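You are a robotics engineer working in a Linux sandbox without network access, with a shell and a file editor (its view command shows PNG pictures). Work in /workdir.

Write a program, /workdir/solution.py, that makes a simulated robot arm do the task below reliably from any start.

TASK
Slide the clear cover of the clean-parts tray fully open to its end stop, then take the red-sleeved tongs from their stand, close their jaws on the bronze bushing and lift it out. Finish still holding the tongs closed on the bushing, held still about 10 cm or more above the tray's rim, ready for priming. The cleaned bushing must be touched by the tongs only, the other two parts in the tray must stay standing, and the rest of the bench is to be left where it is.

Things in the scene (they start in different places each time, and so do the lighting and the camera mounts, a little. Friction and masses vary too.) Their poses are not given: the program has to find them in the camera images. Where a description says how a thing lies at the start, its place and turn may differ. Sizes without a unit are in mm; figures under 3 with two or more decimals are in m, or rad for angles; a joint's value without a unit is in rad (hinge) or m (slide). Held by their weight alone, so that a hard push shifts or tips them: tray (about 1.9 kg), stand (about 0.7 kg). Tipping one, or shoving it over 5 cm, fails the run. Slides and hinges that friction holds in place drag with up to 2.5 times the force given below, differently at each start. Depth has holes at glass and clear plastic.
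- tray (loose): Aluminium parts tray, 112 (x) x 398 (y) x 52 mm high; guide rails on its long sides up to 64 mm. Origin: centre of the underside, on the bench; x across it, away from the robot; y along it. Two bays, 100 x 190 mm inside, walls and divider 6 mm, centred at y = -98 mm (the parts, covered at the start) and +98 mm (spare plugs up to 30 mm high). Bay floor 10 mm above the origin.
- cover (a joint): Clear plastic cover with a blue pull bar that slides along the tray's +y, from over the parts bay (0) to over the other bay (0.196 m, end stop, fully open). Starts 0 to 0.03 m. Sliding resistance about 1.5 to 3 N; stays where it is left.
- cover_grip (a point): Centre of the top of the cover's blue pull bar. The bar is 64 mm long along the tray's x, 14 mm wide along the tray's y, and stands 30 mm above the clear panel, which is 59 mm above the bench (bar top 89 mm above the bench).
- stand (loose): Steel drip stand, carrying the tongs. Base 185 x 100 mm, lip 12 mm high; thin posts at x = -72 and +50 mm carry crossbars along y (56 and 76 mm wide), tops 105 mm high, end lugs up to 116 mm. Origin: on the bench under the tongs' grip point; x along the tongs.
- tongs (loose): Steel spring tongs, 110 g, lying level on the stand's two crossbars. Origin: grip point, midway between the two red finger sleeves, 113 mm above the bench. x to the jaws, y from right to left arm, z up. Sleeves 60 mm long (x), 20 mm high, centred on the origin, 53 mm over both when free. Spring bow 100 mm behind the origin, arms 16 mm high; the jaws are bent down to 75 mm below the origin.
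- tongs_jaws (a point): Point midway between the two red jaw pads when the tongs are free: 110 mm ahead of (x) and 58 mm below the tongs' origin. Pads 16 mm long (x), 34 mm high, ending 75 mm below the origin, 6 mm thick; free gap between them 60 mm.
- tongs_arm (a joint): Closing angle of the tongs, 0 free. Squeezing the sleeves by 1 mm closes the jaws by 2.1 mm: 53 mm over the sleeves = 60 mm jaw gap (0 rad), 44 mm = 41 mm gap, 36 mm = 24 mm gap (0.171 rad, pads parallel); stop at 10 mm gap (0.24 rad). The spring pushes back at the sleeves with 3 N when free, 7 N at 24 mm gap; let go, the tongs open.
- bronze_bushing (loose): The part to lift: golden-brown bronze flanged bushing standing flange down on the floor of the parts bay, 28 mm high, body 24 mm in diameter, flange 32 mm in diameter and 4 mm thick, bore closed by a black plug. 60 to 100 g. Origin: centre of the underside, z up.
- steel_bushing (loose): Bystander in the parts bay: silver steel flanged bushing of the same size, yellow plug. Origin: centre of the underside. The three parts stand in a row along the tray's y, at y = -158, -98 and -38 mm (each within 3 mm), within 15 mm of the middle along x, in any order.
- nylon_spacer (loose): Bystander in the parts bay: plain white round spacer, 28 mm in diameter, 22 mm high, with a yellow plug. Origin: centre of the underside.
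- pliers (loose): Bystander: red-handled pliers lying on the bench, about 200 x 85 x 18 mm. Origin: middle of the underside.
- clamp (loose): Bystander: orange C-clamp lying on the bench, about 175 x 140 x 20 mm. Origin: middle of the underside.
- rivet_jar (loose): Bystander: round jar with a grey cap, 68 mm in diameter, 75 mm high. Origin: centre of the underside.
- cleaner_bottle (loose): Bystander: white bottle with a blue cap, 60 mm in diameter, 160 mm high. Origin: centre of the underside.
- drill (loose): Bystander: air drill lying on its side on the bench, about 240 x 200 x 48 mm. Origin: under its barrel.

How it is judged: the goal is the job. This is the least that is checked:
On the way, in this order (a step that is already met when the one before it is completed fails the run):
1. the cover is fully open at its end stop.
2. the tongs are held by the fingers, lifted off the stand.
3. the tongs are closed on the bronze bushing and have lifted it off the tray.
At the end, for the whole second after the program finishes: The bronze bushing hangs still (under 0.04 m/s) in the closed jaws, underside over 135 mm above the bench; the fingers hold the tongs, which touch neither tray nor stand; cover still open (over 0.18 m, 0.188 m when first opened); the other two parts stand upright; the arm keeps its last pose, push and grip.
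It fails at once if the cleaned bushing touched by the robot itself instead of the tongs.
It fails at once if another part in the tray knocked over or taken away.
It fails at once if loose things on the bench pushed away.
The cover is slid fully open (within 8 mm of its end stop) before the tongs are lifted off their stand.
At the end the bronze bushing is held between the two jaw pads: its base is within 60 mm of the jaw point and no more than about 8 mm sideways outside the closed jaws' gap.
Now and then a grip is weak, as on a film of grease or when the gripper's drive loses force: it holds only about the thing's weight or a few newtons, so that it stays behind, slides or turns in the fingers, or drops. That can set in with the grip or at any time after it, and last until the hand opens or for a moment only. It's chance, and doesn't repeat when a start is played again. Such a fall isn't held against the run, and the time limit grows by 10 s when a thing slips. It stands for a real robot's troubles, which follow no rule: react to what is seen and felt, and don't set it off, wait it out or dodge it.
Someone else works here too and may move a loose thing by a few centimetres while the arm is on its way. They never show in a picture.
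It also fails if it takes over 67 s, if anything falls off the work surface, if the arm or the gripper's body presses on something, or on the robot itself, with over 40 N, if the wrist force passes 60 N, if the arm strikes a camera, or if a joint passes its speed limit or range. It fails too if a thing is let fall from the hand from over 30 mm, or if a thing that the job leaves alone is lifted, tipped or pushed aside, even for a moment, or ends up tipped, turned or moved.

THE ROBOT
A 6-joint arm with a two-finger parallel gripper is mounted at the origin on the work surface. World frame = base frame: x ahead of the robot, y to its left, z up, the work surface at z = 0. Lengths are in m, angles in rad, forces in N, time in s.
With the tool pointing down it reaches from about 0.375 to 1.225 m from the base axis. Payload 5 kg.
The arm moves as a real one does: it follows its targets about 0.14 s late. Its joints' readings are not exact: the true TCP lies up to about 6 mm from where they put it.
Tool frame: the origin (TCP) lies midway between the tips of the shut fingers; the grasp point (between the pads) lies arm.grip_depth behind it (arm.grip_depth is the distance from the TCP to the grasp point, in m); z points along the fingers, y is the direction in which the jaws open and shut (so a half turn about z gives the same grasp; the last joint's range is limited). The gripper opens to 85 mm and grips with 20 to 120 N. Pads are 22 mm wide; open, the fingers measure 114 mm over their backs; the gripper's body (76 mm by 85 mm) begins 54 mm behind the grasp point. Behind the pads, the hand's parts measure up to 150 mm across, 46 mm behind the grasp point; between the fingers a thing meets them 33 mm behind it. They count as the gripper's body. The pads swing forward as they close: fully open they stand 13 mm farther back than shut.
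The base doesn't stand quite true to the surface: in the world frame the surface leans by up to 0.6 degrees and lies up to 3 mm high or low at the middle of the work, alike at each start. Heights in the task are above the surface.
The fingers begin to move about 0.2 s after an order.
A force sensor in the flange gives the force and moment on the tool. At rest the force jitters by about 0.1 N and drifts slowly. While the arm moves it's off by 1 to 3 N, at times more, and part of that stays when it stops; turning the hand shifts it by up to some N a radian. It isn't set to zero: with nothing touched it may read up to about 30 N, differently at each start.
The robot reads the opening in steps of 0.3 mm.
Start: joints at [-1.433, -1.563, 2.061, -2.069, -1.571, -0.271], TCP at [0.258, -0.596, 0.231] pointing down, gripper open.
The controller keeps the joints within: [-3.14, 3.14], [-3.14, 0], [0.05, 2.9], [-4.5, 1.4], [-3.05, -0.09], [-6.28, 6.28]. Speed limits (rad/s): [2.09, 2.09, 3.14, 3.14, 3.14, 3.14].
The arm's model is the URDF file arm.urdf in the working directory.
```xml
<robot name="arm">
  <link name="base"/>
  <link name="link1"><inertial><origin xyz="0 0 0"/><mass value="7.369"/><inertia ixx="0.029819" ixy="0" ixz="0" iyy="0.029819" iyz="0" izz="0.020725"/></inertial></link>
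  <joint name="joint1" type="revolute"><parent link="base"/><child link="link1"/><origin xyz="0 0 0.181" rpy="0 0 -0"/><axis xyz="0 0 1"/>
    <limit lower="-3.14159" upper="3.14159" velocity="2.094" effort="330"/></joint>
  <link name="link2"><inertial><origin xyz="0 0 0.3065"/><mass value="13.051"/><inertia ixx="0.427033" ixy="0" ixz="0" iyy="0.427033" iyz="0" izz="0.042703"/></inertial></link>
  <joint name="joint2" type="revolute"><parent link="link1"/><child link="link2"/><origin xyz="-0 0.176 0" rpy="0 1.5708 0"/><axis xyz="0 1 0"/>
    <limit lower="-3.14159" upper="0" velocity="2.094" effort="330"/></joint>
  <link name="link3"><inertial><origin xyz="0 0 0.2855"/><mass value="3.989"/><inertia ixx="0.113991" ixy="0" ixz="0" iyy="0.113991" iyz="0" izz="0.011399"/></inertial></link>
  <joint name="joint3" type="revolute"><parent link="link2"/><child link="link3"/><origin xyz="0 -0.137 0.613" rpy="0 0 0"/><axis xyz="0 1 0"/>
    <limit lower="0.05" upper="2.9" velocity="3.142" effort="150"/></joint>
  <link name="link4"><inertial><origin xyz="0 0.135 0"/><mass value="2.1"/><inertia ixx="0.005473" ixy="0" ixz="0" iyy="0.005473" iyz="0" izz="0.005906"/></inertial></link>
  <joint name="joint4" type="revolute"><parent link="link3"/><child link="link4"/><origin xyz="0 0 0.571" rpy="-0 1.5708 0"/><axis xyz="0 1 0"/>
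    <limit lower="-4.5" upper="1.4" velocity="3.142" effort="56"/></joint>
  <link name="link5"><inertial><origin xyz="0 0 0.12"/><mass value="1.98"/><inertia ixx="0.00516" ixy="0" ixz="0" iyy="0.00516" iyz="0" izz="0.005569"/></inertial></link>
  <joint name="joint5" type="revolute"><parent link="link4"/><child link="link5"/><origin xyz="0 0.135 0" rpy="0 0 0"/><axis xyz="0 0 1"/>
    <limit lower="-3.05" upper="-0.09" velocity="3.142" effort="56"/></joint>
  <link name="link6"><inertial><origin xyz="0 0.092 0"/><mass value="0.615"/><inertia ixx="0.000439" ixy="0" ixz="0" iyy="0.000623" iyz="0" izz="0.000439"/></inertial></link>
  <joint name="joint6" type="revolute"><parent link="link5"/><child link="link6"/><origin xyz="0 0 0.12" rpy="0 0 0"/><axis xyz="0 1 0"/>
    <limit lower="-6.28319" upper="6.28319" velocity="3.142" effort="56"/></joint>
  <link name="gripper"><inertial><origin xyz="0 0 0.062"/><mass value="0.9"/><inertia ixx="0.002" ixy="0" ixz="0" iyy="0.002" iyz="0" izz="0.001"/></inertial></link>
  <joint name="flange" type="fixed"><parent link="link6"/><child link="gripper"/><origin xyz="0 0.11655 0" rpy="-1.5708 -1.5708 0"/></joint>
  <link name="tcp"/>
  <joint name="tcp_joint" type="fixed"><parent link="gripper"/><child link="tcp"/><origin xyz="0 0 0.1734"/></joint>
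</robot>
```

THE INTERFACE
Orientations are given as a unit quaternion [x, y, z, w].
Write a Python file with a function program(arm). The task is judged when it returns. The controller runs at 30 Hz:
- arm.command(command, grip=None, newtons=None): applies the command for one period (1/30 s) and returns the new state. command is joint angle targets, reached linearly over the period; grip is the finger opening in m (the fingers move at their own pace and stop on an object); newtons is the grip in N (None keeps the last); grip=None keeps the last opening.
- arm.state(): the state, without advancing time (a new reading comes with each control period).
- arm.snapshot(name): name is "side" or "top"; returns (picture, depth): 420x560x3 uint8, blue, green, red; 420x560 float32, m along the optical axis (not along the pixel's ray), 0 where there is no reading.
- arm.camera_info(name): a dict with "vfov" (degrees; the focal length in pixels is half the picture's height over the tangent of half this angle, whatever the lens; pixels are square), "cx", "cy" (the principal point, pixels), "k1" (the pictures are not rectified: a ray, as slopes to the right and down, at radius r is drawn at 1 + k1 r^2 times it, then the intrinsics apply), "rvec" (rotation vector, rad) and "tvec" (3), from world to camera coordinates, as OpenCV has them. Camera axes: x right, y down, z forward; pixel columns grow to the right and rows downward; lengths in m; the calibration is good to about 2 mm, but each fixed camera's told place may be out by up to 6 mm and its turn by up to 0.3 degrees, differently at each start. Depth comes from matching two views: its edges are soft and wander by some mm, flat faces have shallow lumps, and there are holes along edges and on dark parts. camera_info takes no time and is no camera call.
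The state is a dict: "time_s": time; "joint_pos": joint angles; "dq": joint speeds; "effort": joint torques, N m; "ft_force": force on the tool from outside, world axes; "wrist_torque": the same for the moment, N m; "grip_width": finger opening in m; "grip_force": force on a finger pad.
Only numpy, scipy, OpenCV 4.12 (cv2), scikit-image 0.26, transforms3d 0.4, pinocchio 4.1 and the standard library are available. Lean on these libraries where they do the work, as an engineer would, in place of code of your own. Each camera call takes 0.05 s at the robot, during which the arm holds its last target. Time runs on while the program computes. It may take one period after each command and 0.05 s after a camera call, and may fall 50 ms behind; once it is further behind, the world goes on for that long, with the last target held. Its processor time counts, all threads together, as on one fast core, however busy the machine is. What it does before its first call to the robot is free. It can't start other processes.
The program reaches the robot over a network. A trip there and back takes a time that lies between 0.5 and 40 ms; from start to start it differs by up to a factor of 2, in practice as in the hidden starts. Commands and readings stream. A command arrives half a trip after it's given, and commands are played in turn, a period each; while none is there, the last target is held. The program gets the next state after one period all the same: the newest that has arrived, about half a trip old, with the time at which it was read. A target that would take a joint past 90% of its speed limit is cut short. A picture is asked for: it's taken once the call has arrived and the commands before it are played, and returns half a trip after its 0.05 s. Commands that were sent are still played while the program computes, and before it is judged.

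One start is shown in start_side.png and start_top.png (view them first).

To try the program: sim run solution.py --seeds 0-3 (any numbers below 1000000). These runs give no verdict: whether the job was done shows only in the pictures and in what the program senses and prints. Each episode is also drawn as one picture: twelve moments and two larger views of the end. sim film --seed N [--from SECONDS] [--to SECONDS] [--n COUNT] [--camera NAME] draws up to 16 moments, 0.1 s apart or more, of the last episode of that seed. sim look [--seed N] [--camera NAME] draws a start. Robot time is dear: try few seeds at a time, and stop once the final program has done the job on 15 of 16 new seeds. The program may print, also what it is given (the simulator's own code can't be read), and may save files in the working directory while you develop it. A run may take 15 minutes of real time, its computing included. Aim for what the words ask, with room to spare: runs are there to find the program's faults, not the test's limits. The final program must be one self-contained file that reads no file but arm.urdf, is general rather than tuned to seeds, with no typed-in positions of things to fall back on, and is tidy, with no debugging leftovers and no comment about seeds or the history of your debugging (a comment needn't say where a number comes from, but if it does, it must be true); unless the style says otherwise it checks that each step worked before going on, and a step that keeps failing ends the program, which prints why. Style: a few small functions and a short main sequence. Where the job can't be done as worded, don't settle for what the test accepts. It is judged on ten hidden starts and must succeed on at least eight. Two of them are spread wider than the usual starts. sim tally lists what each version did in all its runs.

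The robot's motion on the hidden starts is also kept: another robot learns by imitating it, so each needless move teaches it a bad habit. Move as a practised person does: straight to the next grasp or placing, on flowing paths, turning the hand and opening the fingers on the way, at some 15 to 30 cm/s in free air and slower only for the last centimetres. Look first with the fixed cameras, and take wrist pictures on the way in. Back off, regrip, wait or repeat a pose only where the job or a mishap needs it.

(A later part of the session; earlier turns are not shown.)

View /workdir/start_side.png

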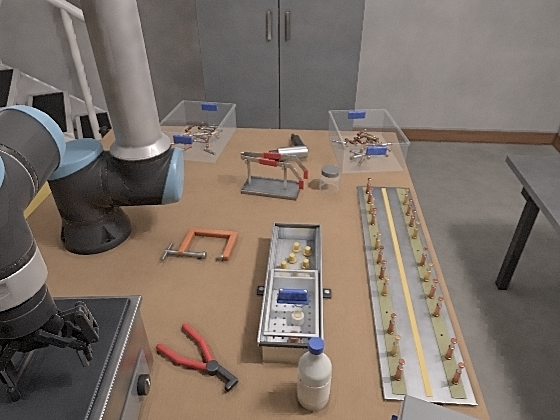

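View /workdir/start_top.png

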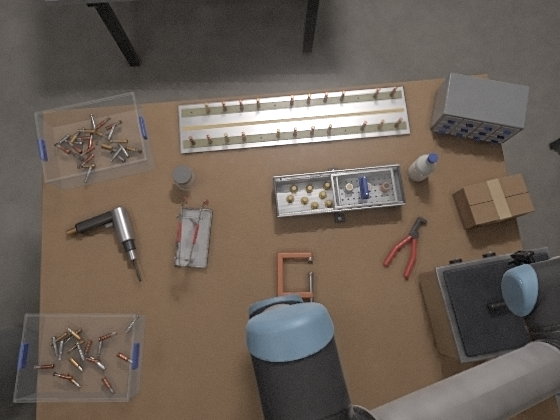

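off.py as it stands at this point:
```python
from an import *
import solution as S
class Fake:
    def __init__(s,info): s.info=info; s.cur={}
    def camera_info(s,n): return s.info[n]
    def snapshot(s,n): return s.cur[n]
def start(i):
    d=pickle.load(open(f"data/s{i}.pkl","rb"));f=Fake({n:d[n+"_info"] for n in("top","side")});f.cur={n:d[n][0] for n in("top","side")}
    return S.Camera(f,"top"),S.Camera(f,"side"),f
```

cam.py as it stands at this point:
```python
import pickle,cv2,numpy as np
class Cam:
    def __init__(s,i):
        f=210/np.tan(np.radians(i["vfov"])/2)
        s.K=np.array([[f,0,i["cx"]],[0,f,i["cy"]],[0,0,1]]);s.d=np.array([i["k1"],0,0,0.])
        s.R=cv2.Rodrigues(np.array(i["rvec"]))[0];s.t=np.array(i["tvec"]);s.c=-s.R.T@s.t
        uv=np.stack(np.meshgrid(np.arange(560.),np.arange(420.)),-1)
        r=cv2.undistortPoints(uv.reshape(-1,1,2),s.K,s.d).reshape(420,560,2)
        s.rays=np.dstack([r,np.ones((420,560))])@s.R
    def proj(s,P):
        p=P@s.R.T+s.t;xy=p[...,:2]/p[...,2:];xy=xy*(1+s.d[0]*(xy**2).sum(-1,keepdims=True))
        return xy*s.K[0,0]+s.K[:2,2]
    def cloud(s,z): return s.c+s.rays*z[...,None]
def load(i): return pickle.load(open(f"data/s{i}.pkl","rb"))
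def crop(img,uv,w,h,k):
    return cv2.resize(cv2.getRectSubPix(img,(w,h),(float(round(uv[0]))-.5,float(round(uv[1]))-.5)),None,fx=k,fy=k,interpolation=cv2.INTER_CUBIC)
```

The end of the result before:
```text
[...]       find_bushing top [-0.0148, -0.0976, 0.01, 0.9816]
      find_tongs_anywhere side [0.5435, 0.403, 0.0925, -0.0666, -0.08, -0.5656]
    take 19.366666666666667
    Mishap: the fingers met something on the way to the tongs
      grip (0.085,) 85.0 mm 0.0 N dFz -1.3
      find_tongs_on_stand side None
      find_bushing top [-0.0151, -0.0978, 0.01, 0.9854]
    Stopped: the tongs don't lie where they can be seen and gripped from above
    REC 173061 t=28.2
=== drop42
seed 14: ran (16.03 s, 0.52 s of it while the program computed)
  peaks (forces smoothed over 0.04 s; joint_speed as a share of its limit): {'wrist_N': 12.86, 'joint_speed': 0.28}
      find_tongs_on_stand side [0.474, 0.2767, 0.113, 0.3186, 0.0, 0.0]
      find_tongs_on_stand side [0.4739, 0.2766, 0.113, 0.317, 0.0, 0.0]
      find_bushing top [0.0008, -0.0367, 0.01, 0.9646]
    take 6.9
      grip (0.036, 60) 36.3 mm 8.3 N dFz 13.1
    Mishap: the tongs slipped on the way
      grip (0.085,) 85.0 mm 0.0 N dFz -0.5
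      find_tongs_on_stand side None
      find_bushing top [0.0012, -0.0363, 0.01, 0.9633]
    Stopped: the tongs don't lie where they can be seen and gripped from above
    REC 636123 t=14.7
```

```bash
cd /workdir; cat > an12.py <<'E'
from off import *
from cam import crop
def strip(s,pts):
    r=load(s);f=Fake(r["info"]);f.cur={n:x for n,k,x in r["snaps"][:2]};C={n:S.Camera(f,n) for n in("top","side")}
    print([(n,k) for n,k,x in r["snaps"]])
    return [crop(r["snaps"][j][2][0],C[r["snaps"][j][0]].project(np.array(p)),110,100,4) for j,p in pts]
st=(.53,.4,.08);b=(.5,0,.04)
T=strip(7,[(-5,st),(-4,st),(-2,st),(-1,st)])+strip(14,[(-2,b),(-1,b)])+strip(4,[(-2,(.5,-.28,.06)),(-1,(.5,-.28,.22))])
cv2.imwrite("pics/a.png",np.vstack([np.hstack(T[k:k+4]) for k in(0,4)]))
r=load(4);k=[k for n,k,x in r["snaps"]];f0=r["log"][k[-3]][2]["ft_force"]
np.set_printoptions(precision=1,suppress=True)
for q,g,st in r["log"][k[-3]:k[-2]+16:2]: print((fk(st["joint_pos"])*1e3),st["ft_force"]-f0,round(st["grip_width"]*1e3,1),round(st["grip_force"],1))
E
python3 an12.py
```

View /workdir/pics/a.png

```text
[('top', 0), ('side', 0), ('side', 73), ('side', 141), ('side', 228), ('top', 228), ('side', 311), ('side', 445), ('top', 445), ('side', 642), ('side', 790), ('top', 790)]
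[('top', 0), ('side', 0), ('side', 82), ('side', 150), ('side', 207), ('top', 207), ('side', 315), ('side', 406), ('top', 406)]
[('top', 0), ('side', 0), ('side', 76), ('side', 149), ('side', 210), ('top', 210), ('side', 333), ('side', 411), ('top', 411), ('side', 617), ('side', 699), ('side', 702), ('top', 702), ('side', 839), ('side', 868), ('side', 926)]
[ 436.4 -277.5  160.9] [0. 0. 0.] 45.1 4.6
[ 436.5 -277.5  160.9] [0.3 0.1 0.3] 45.1 4.6
[ 436.9 -277.7  160.8] [0.7 0.1 0.5] 45.1 4.6
[ 437.9 -277.9  159.7] [0.1 0.2 1.1] 45.1 4.6
[ 438.8 -278.2  156.2] [ 0.4 -0.6  2. ] 45.1 4.6
[ 439.3 -278.3  149.7] [ 0.3 -0.1  1.6] 45.1 4.6
[ 439.4 -278.4  141.2] [-0.8 -0.9  0.8] 45.1 4.6
[ 439.5 -278.3  131.7] [ 0.4 -0.2  0.7] 45.1 4.6
[ 439.5 -278.3  121.9] [ 0.3  0.7 -0.1] 45.1 4.6
[ 439.5 -278.3  112.2] [ 0.1  1.2 -0.4] 45.1 4.6
[ 439.4 -278.2  103.9] [ 0.4  1.  -1.1] 45.1 4.5
[ 439.3 -278.1   97.9] [ 0.9  0.1 -0.2] 45.1 4.5
[ 439.3 -278.1   94.2] [0.  0.  1.1] 45.1 4.6
[ 439.3 -278.1   91.8] [ 0.2  0.5 -0.1] 45.1 4.6
[ 439.3 -278.1   90.4] [0.2 0.5 0.1] 45.1 4.6
[ 439.4 -278.2   89.6] [0.3 0.4 0.4] 45.1 4.6
[ 439.4 -278.2   89.6] [0.3 0.5 0.4] 45.1 4.6
[ 439.4 -278.2   89.6] [0.3 0.6 0. ] 45.1 4.6
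[ 439.4 -278.2   89.6] [0.  0.4 0.1] 41.6 4.7
[ 439.4 -278.2   89.6] [-0.1  0.4  1.4] 34.6 59.6
[ 439.5 -278.3   89.7] [0.3 0.5 1.4] 34.6 59.5
[ 439.5 -278.3   89.7] [0.2 0.3 1.5] 34.6 59.5
[ 439.5 -278.3   89.7] [0.4 0.1 0.7] 34.6 59.6
```

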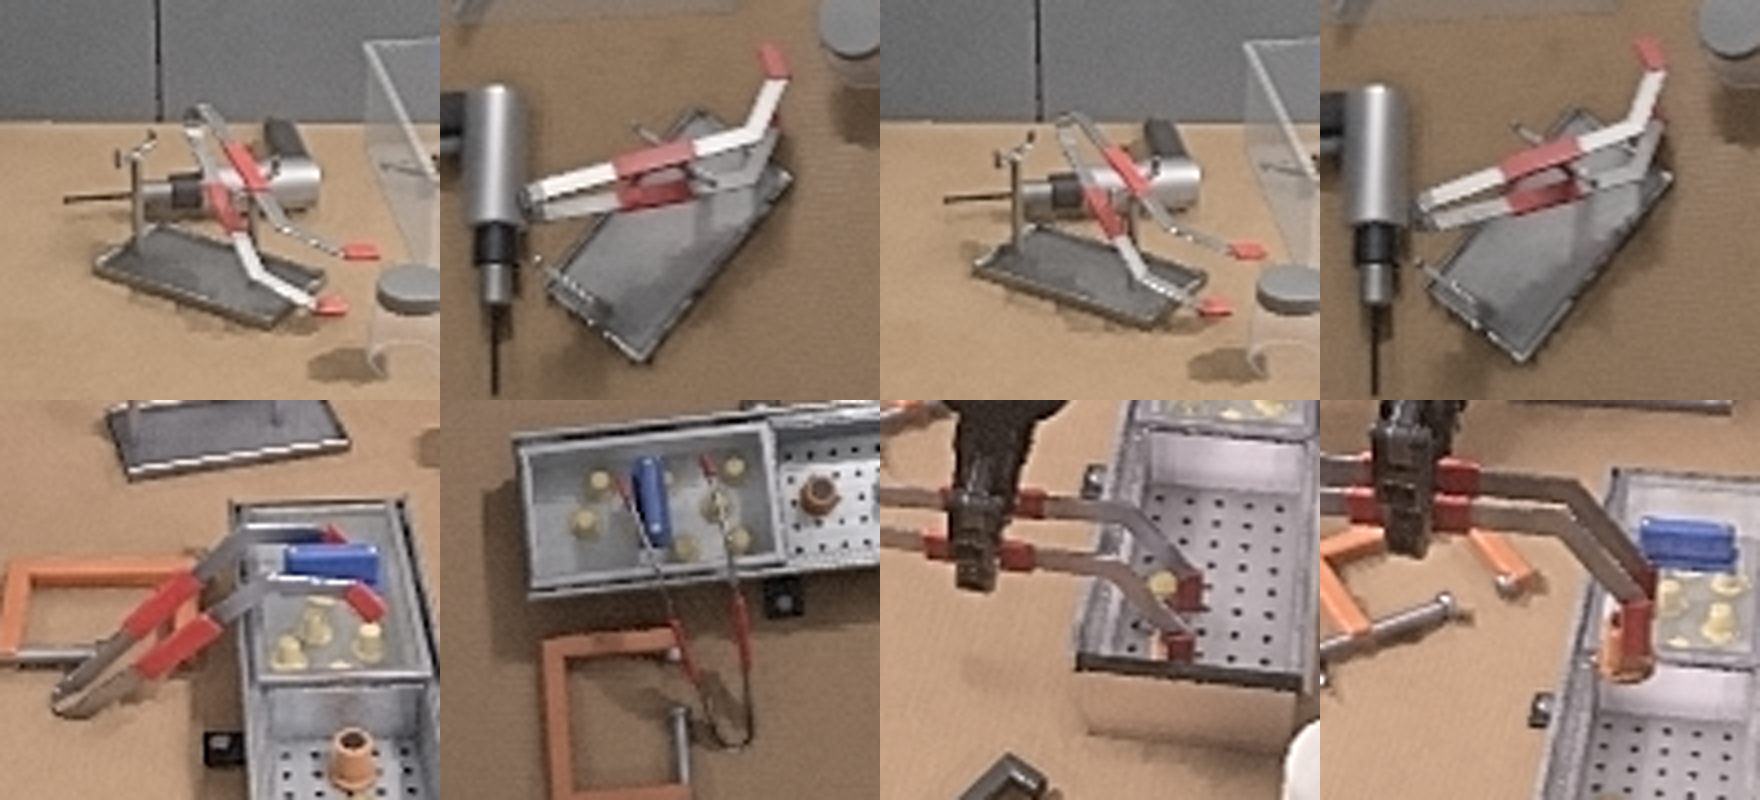

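```bash
cd /workdir; cat > an13.py <<'E'
from off import *
np.set_printoptions(precision=1,suppress=True,linewidth=220)
M=pin.buildModelFromUrdf("arm.urdf");T=[]
for s,js in ((4,(-3,-2,-1)),(8,(-3,-2,-1))):
    r=load(s);f=Fake(r["info"]);f.cur={n:x for n,k,x in r["snaps"][:2]};f.state=lambda:r["log"][0][2];J=S.Job(f,M)
    n,k,x=r["snaps"][3];f.cur[n]=x;J.look();J.hand.read(r["log"][k-1][2]);J.hand.correct((S.local(J.hand.pose()[:3],J.tray)[1]-.113)*S.rot(J.tray[3])[:,1])
    for j in js:
        n,k,x=r["snaps"][j];f.cur[n]=x;J.side.look();J.hand.read(r["log"][k-1][2]);side=J.side
        if j==-3:J.look();a0,d0,_=S.find_tongs_in_hand(side,J.hand)
        a,d,mm=S.find_tongs_in_hand(side,J.hand);pose=J.hand.pose()
        L=S.local(side.xyz.reshape(-1,3),pose);q=L[(L[:,0]>.035)&(L[:,0]<.062)&(abs(L[:,2]-.02)<.008)&(L[:,1]<0)&(L[:,1]>-.05)]
        print(s,j,"%.4f %.3f %.2f"%(a,d,mm),"pitch %.3f"%pose[4],"bite",S.local(S.place(S.in_hand(S.BITE,a,d),pose),J.tray)*1e3,"arm y",np.percentile(q[:,1],[25,50,75])*1e3,J.hand.width)
        c=side.project(S.place(np.array([.075,0,-.02]),pose));lo=(c-[40,38]).astype(int);im=cv2.resize(x[0][lo[1]:lo[1]+80,lo[0]:lo[0]+80],None,fx=7,fy=7,interpolation=cv2.INTER_CUBIC)
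        sol=list(S.place(S.in_hand(S.tongs_solids(J.hand.width-.001),a0,d0),pose))
        if j<-1: sol+=list(S.place(S.BUSHING+([-.0148,-.1554,.01] if s==4 else [-.0004,-.099,.01]),J.tray))
        for b in sol: cv2.polylines(im,[cv2.convexHull(((side.project(b)-lo+.5)*7).astype(np.int32))],True,(0,255,0),1)
        T.append(im)
cv2.imwrite("pics/a.png",np.vstack([np.hstack(T[:3]),np.hstack(T[3:])]))
E
python3 an13.py
```

View /workdir/pics/a.png

```text
4 -3 -0.0017 0.047 0.97 pitch 0.170 bite [ -20.9 -154.5   95.9] arm y [-19.6 -18.2 -15.6] 0.045122
4 -2 -0.0047 -0.086 0.90 pitch 0.123 bite [  -7.8 -155.2   43.8] arm y [-19.1 -18.  -15.3] 0.045122
4 -1 -0.0002 -0.018 0.96 pitch 0.123 bite [  -8.1 -155.3  211. ] arm y [-15.  -14.  -11.9] 0.034574
8 -3 -0.0023 0.032 0.94 pitch 0.170 bite [ -5.5 -98.9  97.3] arm y [-18.7 -17.6 -15.7] 0.045122
8 -2 -0.0029 0.027 0.96 pitch 0.139 bite [ -0.7 -98.9  30.3] arm y [-19.6 -18.9 -15.5] 0.045122
8 -1 0.0003 0.065 0.96 pitch 0.139 bite [ -0.6 -98.9 201.1] arm y [-14.2 -12.2 -10.3] 0.034867
```

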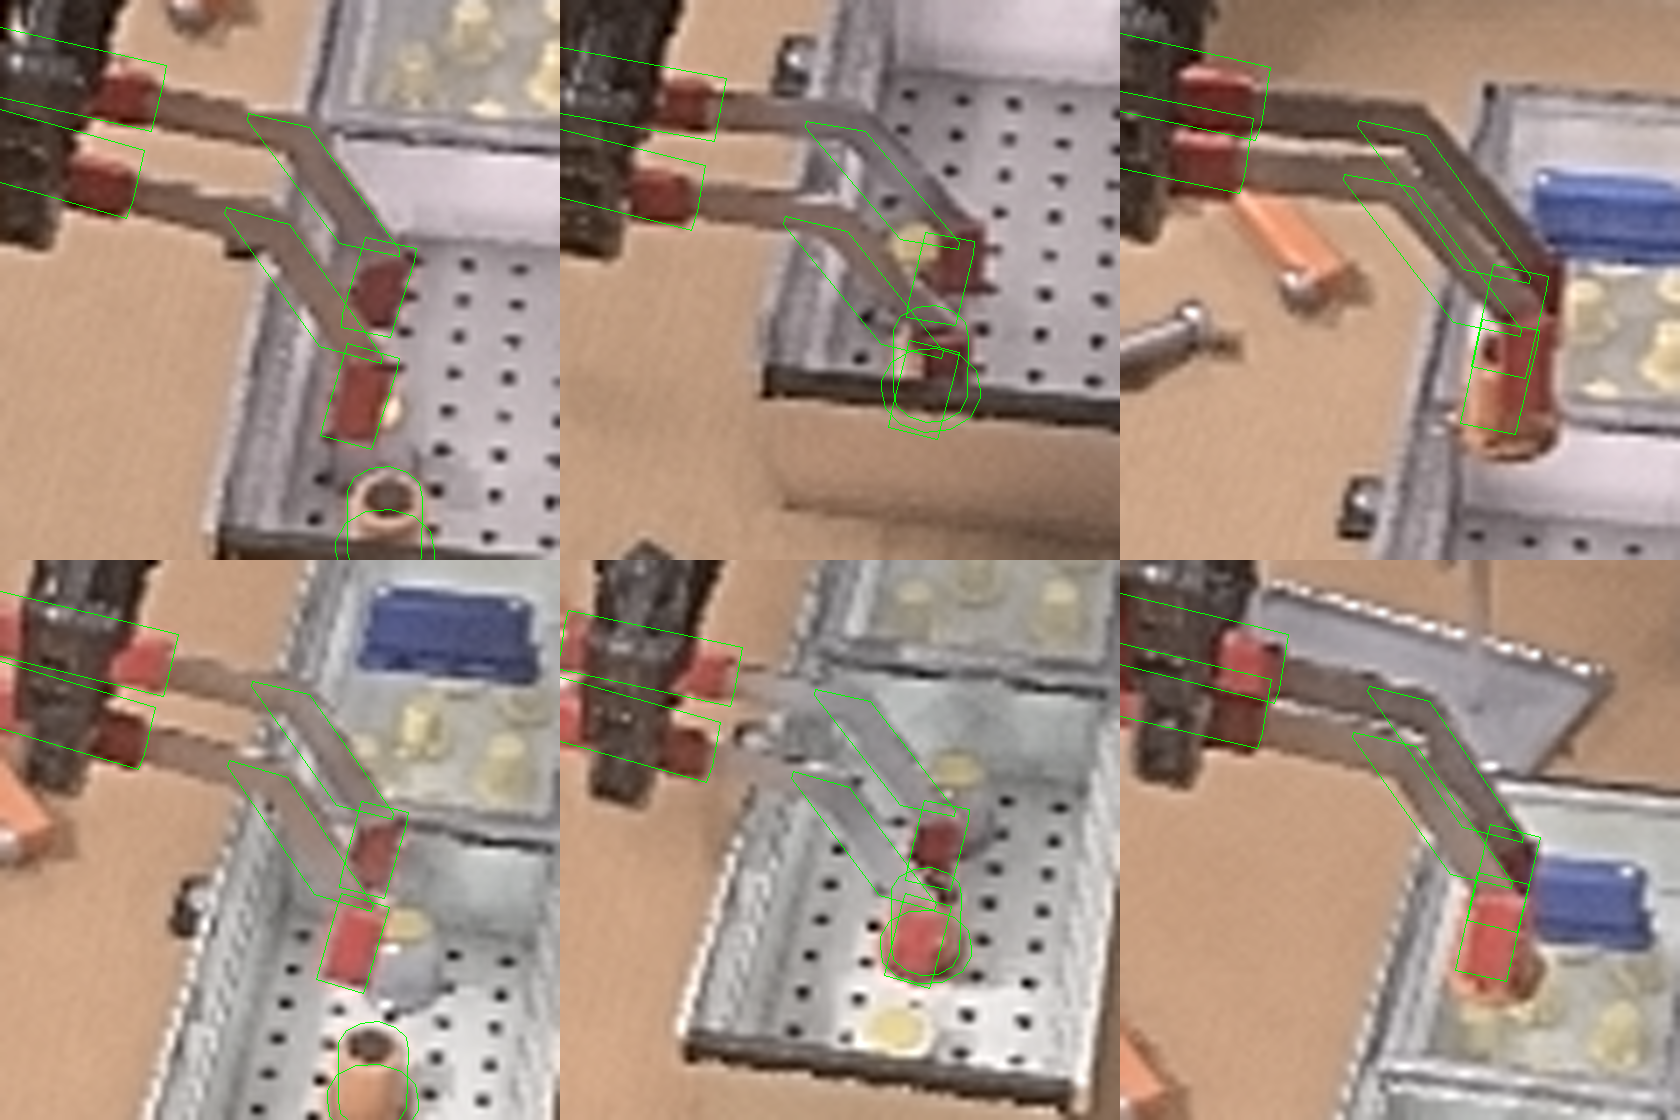

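```bash
cd /workdir; cat > an14.py <<'E'
from off import *
import time
np.set_printoptions(precision=3,suppress=True,linewidth=220)
M=pin.buildModelFromUrdf("arm.urdf")
for s,js in ((14,(-2,-1)),(7,(-5,-4)),(7,(-2,-1)),(4,(7,8)),(3,(0,1)),(13,(0,1))):
    r=load(s);f=Fake(r["info"]);f.cur={n:x for n,k,x in r["snaps"][:2]};f.state=lambda:r["log"][0][2];J=S.Job(f,M)
    for j in js: n,k,x=r["snaps"][j];f.cur[n]=x
    side,top=J.side,J.top;side.look();top.look();t=time.time()
    fits=[S.fit_shape([(side, side.red), (top, top.red)], lambda p: S.place(S.FREE_TONGS, p), 4,g, [0.002] * 3 + [0.02, 0.02, 0.05]) for g in S.guess_tongs([side, top], (0.015, 0.15), [-.9,-0.6, -0.3, 0, 0.3], 10)]
    fits.sort(key=lambda f:-f[1]);print(s,fits[0],fits[1],fits[-1][1],time.time()-t)
E
python3 an14.py
```

```text
14 (array([ 0.378, -0.35 ,  0.007, -3.226,  0.092,  0.012]), np.float32(0.61255157)) (array([ 0.375, -0.354,  0.01 ,  2.564,  0.091, -0.273]), np.float32(0.6105716)) 0.4059193 0.42759060859680176
7 (array([ 0.397, -0.442,  0.006,  3.295,  0.487, -0.465]), np.float32(0.5953722)) (array([ 0.408, -0.44 ,  0.024, -2.441,  0.556,  0.338]), np.float32(0.5585479)) 0.41873705 0.386246919631958
7 (array([ 0.391, -0.438,  0.01 , -2.07 ,  0.383,  0.181]), np.float32(0.6197902)) (array([ 0.397, -0.441,  0.005,  3.264,  0.512, -0.477]), np.float32(0.6003846)) 0.41834652 0.4478743076324463
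4 (array([ 0.425, -0.15 ,  0.042, -0.138, -0.455,  0.057]), np.float32(0.9440968)) (array([ 0.425, -0.15 ,  0.042, -0.137, -0.455,  0.056]), np.float32(0.94392616)) 0.8177693 0.3950216770172119
3 (array([ 0.529,  0.311,  0.114, -0.403,  0.009,  0.041]), np.float32(0.939617)) (array([ 0.528,  0.311,  0.114, -0.403,  0.006,  0.04 ]), np.float32(0.93955356)) 0.28762043 0.4774641990661621
13 (array([ 0.408,  0.326,  0.111,  0.265, -0.015,  0.048]), np.float32(0.9003582)) (array([ 0.408,  0.326,  0.111,  0.266, -0.008,  0.047]), np.float32(0.8996984)) 0.5706104 0.36950016021728516
```

```bash
cd /workdir; sed -i 's/(0.015, 0.15)/(0.028, 0.15)/' an14.py; python3 an14.py
```

```text
14 (array([ 0.473, -0.047,  0.057,  0.286, -0.658,  0.056]), np.float32(0.8427229)) (array([ 0.473, -0.047,  0.058,  0.284, -0.652,  0.06 ]), np.float32(0.8406427)) 0.44319993 0.42125988006591797
7 (array([ 0.544,  0.403,  0.092, -0.067, -0.08 , -0.566]), np.float32(0.73010576)) (array([ 0.54 ,  0.4  ,  0.097, -0.153, -0.697, -0.689]), np.float32(0.66710794)) 0.5178896 0.3616483211517334
7 (array([ 0.547,  0.401,  0.084,  1.68 , -0.224, -0.762]), np.float32(0.7149653)) (array([ 0.545,  0.399,  0.087,  0.001, -0.134, -0.523]), np.float32(0.7078237)) 0.5468952 0.38524913787841797
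4 (array([ 0.425, -0.15 ,  0.042, -0.137, -0.455,  0.054]), np.float32(0.944079)) (array([ 0.425, -0.15 ,  0.042, -0.138, -0.456,  0.055]), np.float32(0.9439168)) 0.81753373 0.45653557777404785
3 (array([ 0.529,  0.311,  0.114, -0.398,  0.012,  0.037]), np.float32(0.94016516)) (array([ 0.529,  0.311,  0.114, -0.4  ,  0.012,  0.04 ]), np.float32(0.9398642)) 0.5213512 0.40194034576416016
13 (array([ 0.408,  0.326,  0.111,  0.265, -0.015,  0.048]), np.float32(0.9003582)) (array([ 0.408,  0.326,  0.111,  0.266, -0.008,  0.047]), np.float32(0.8996984)) 0.57905465 0.4015498161315918
```

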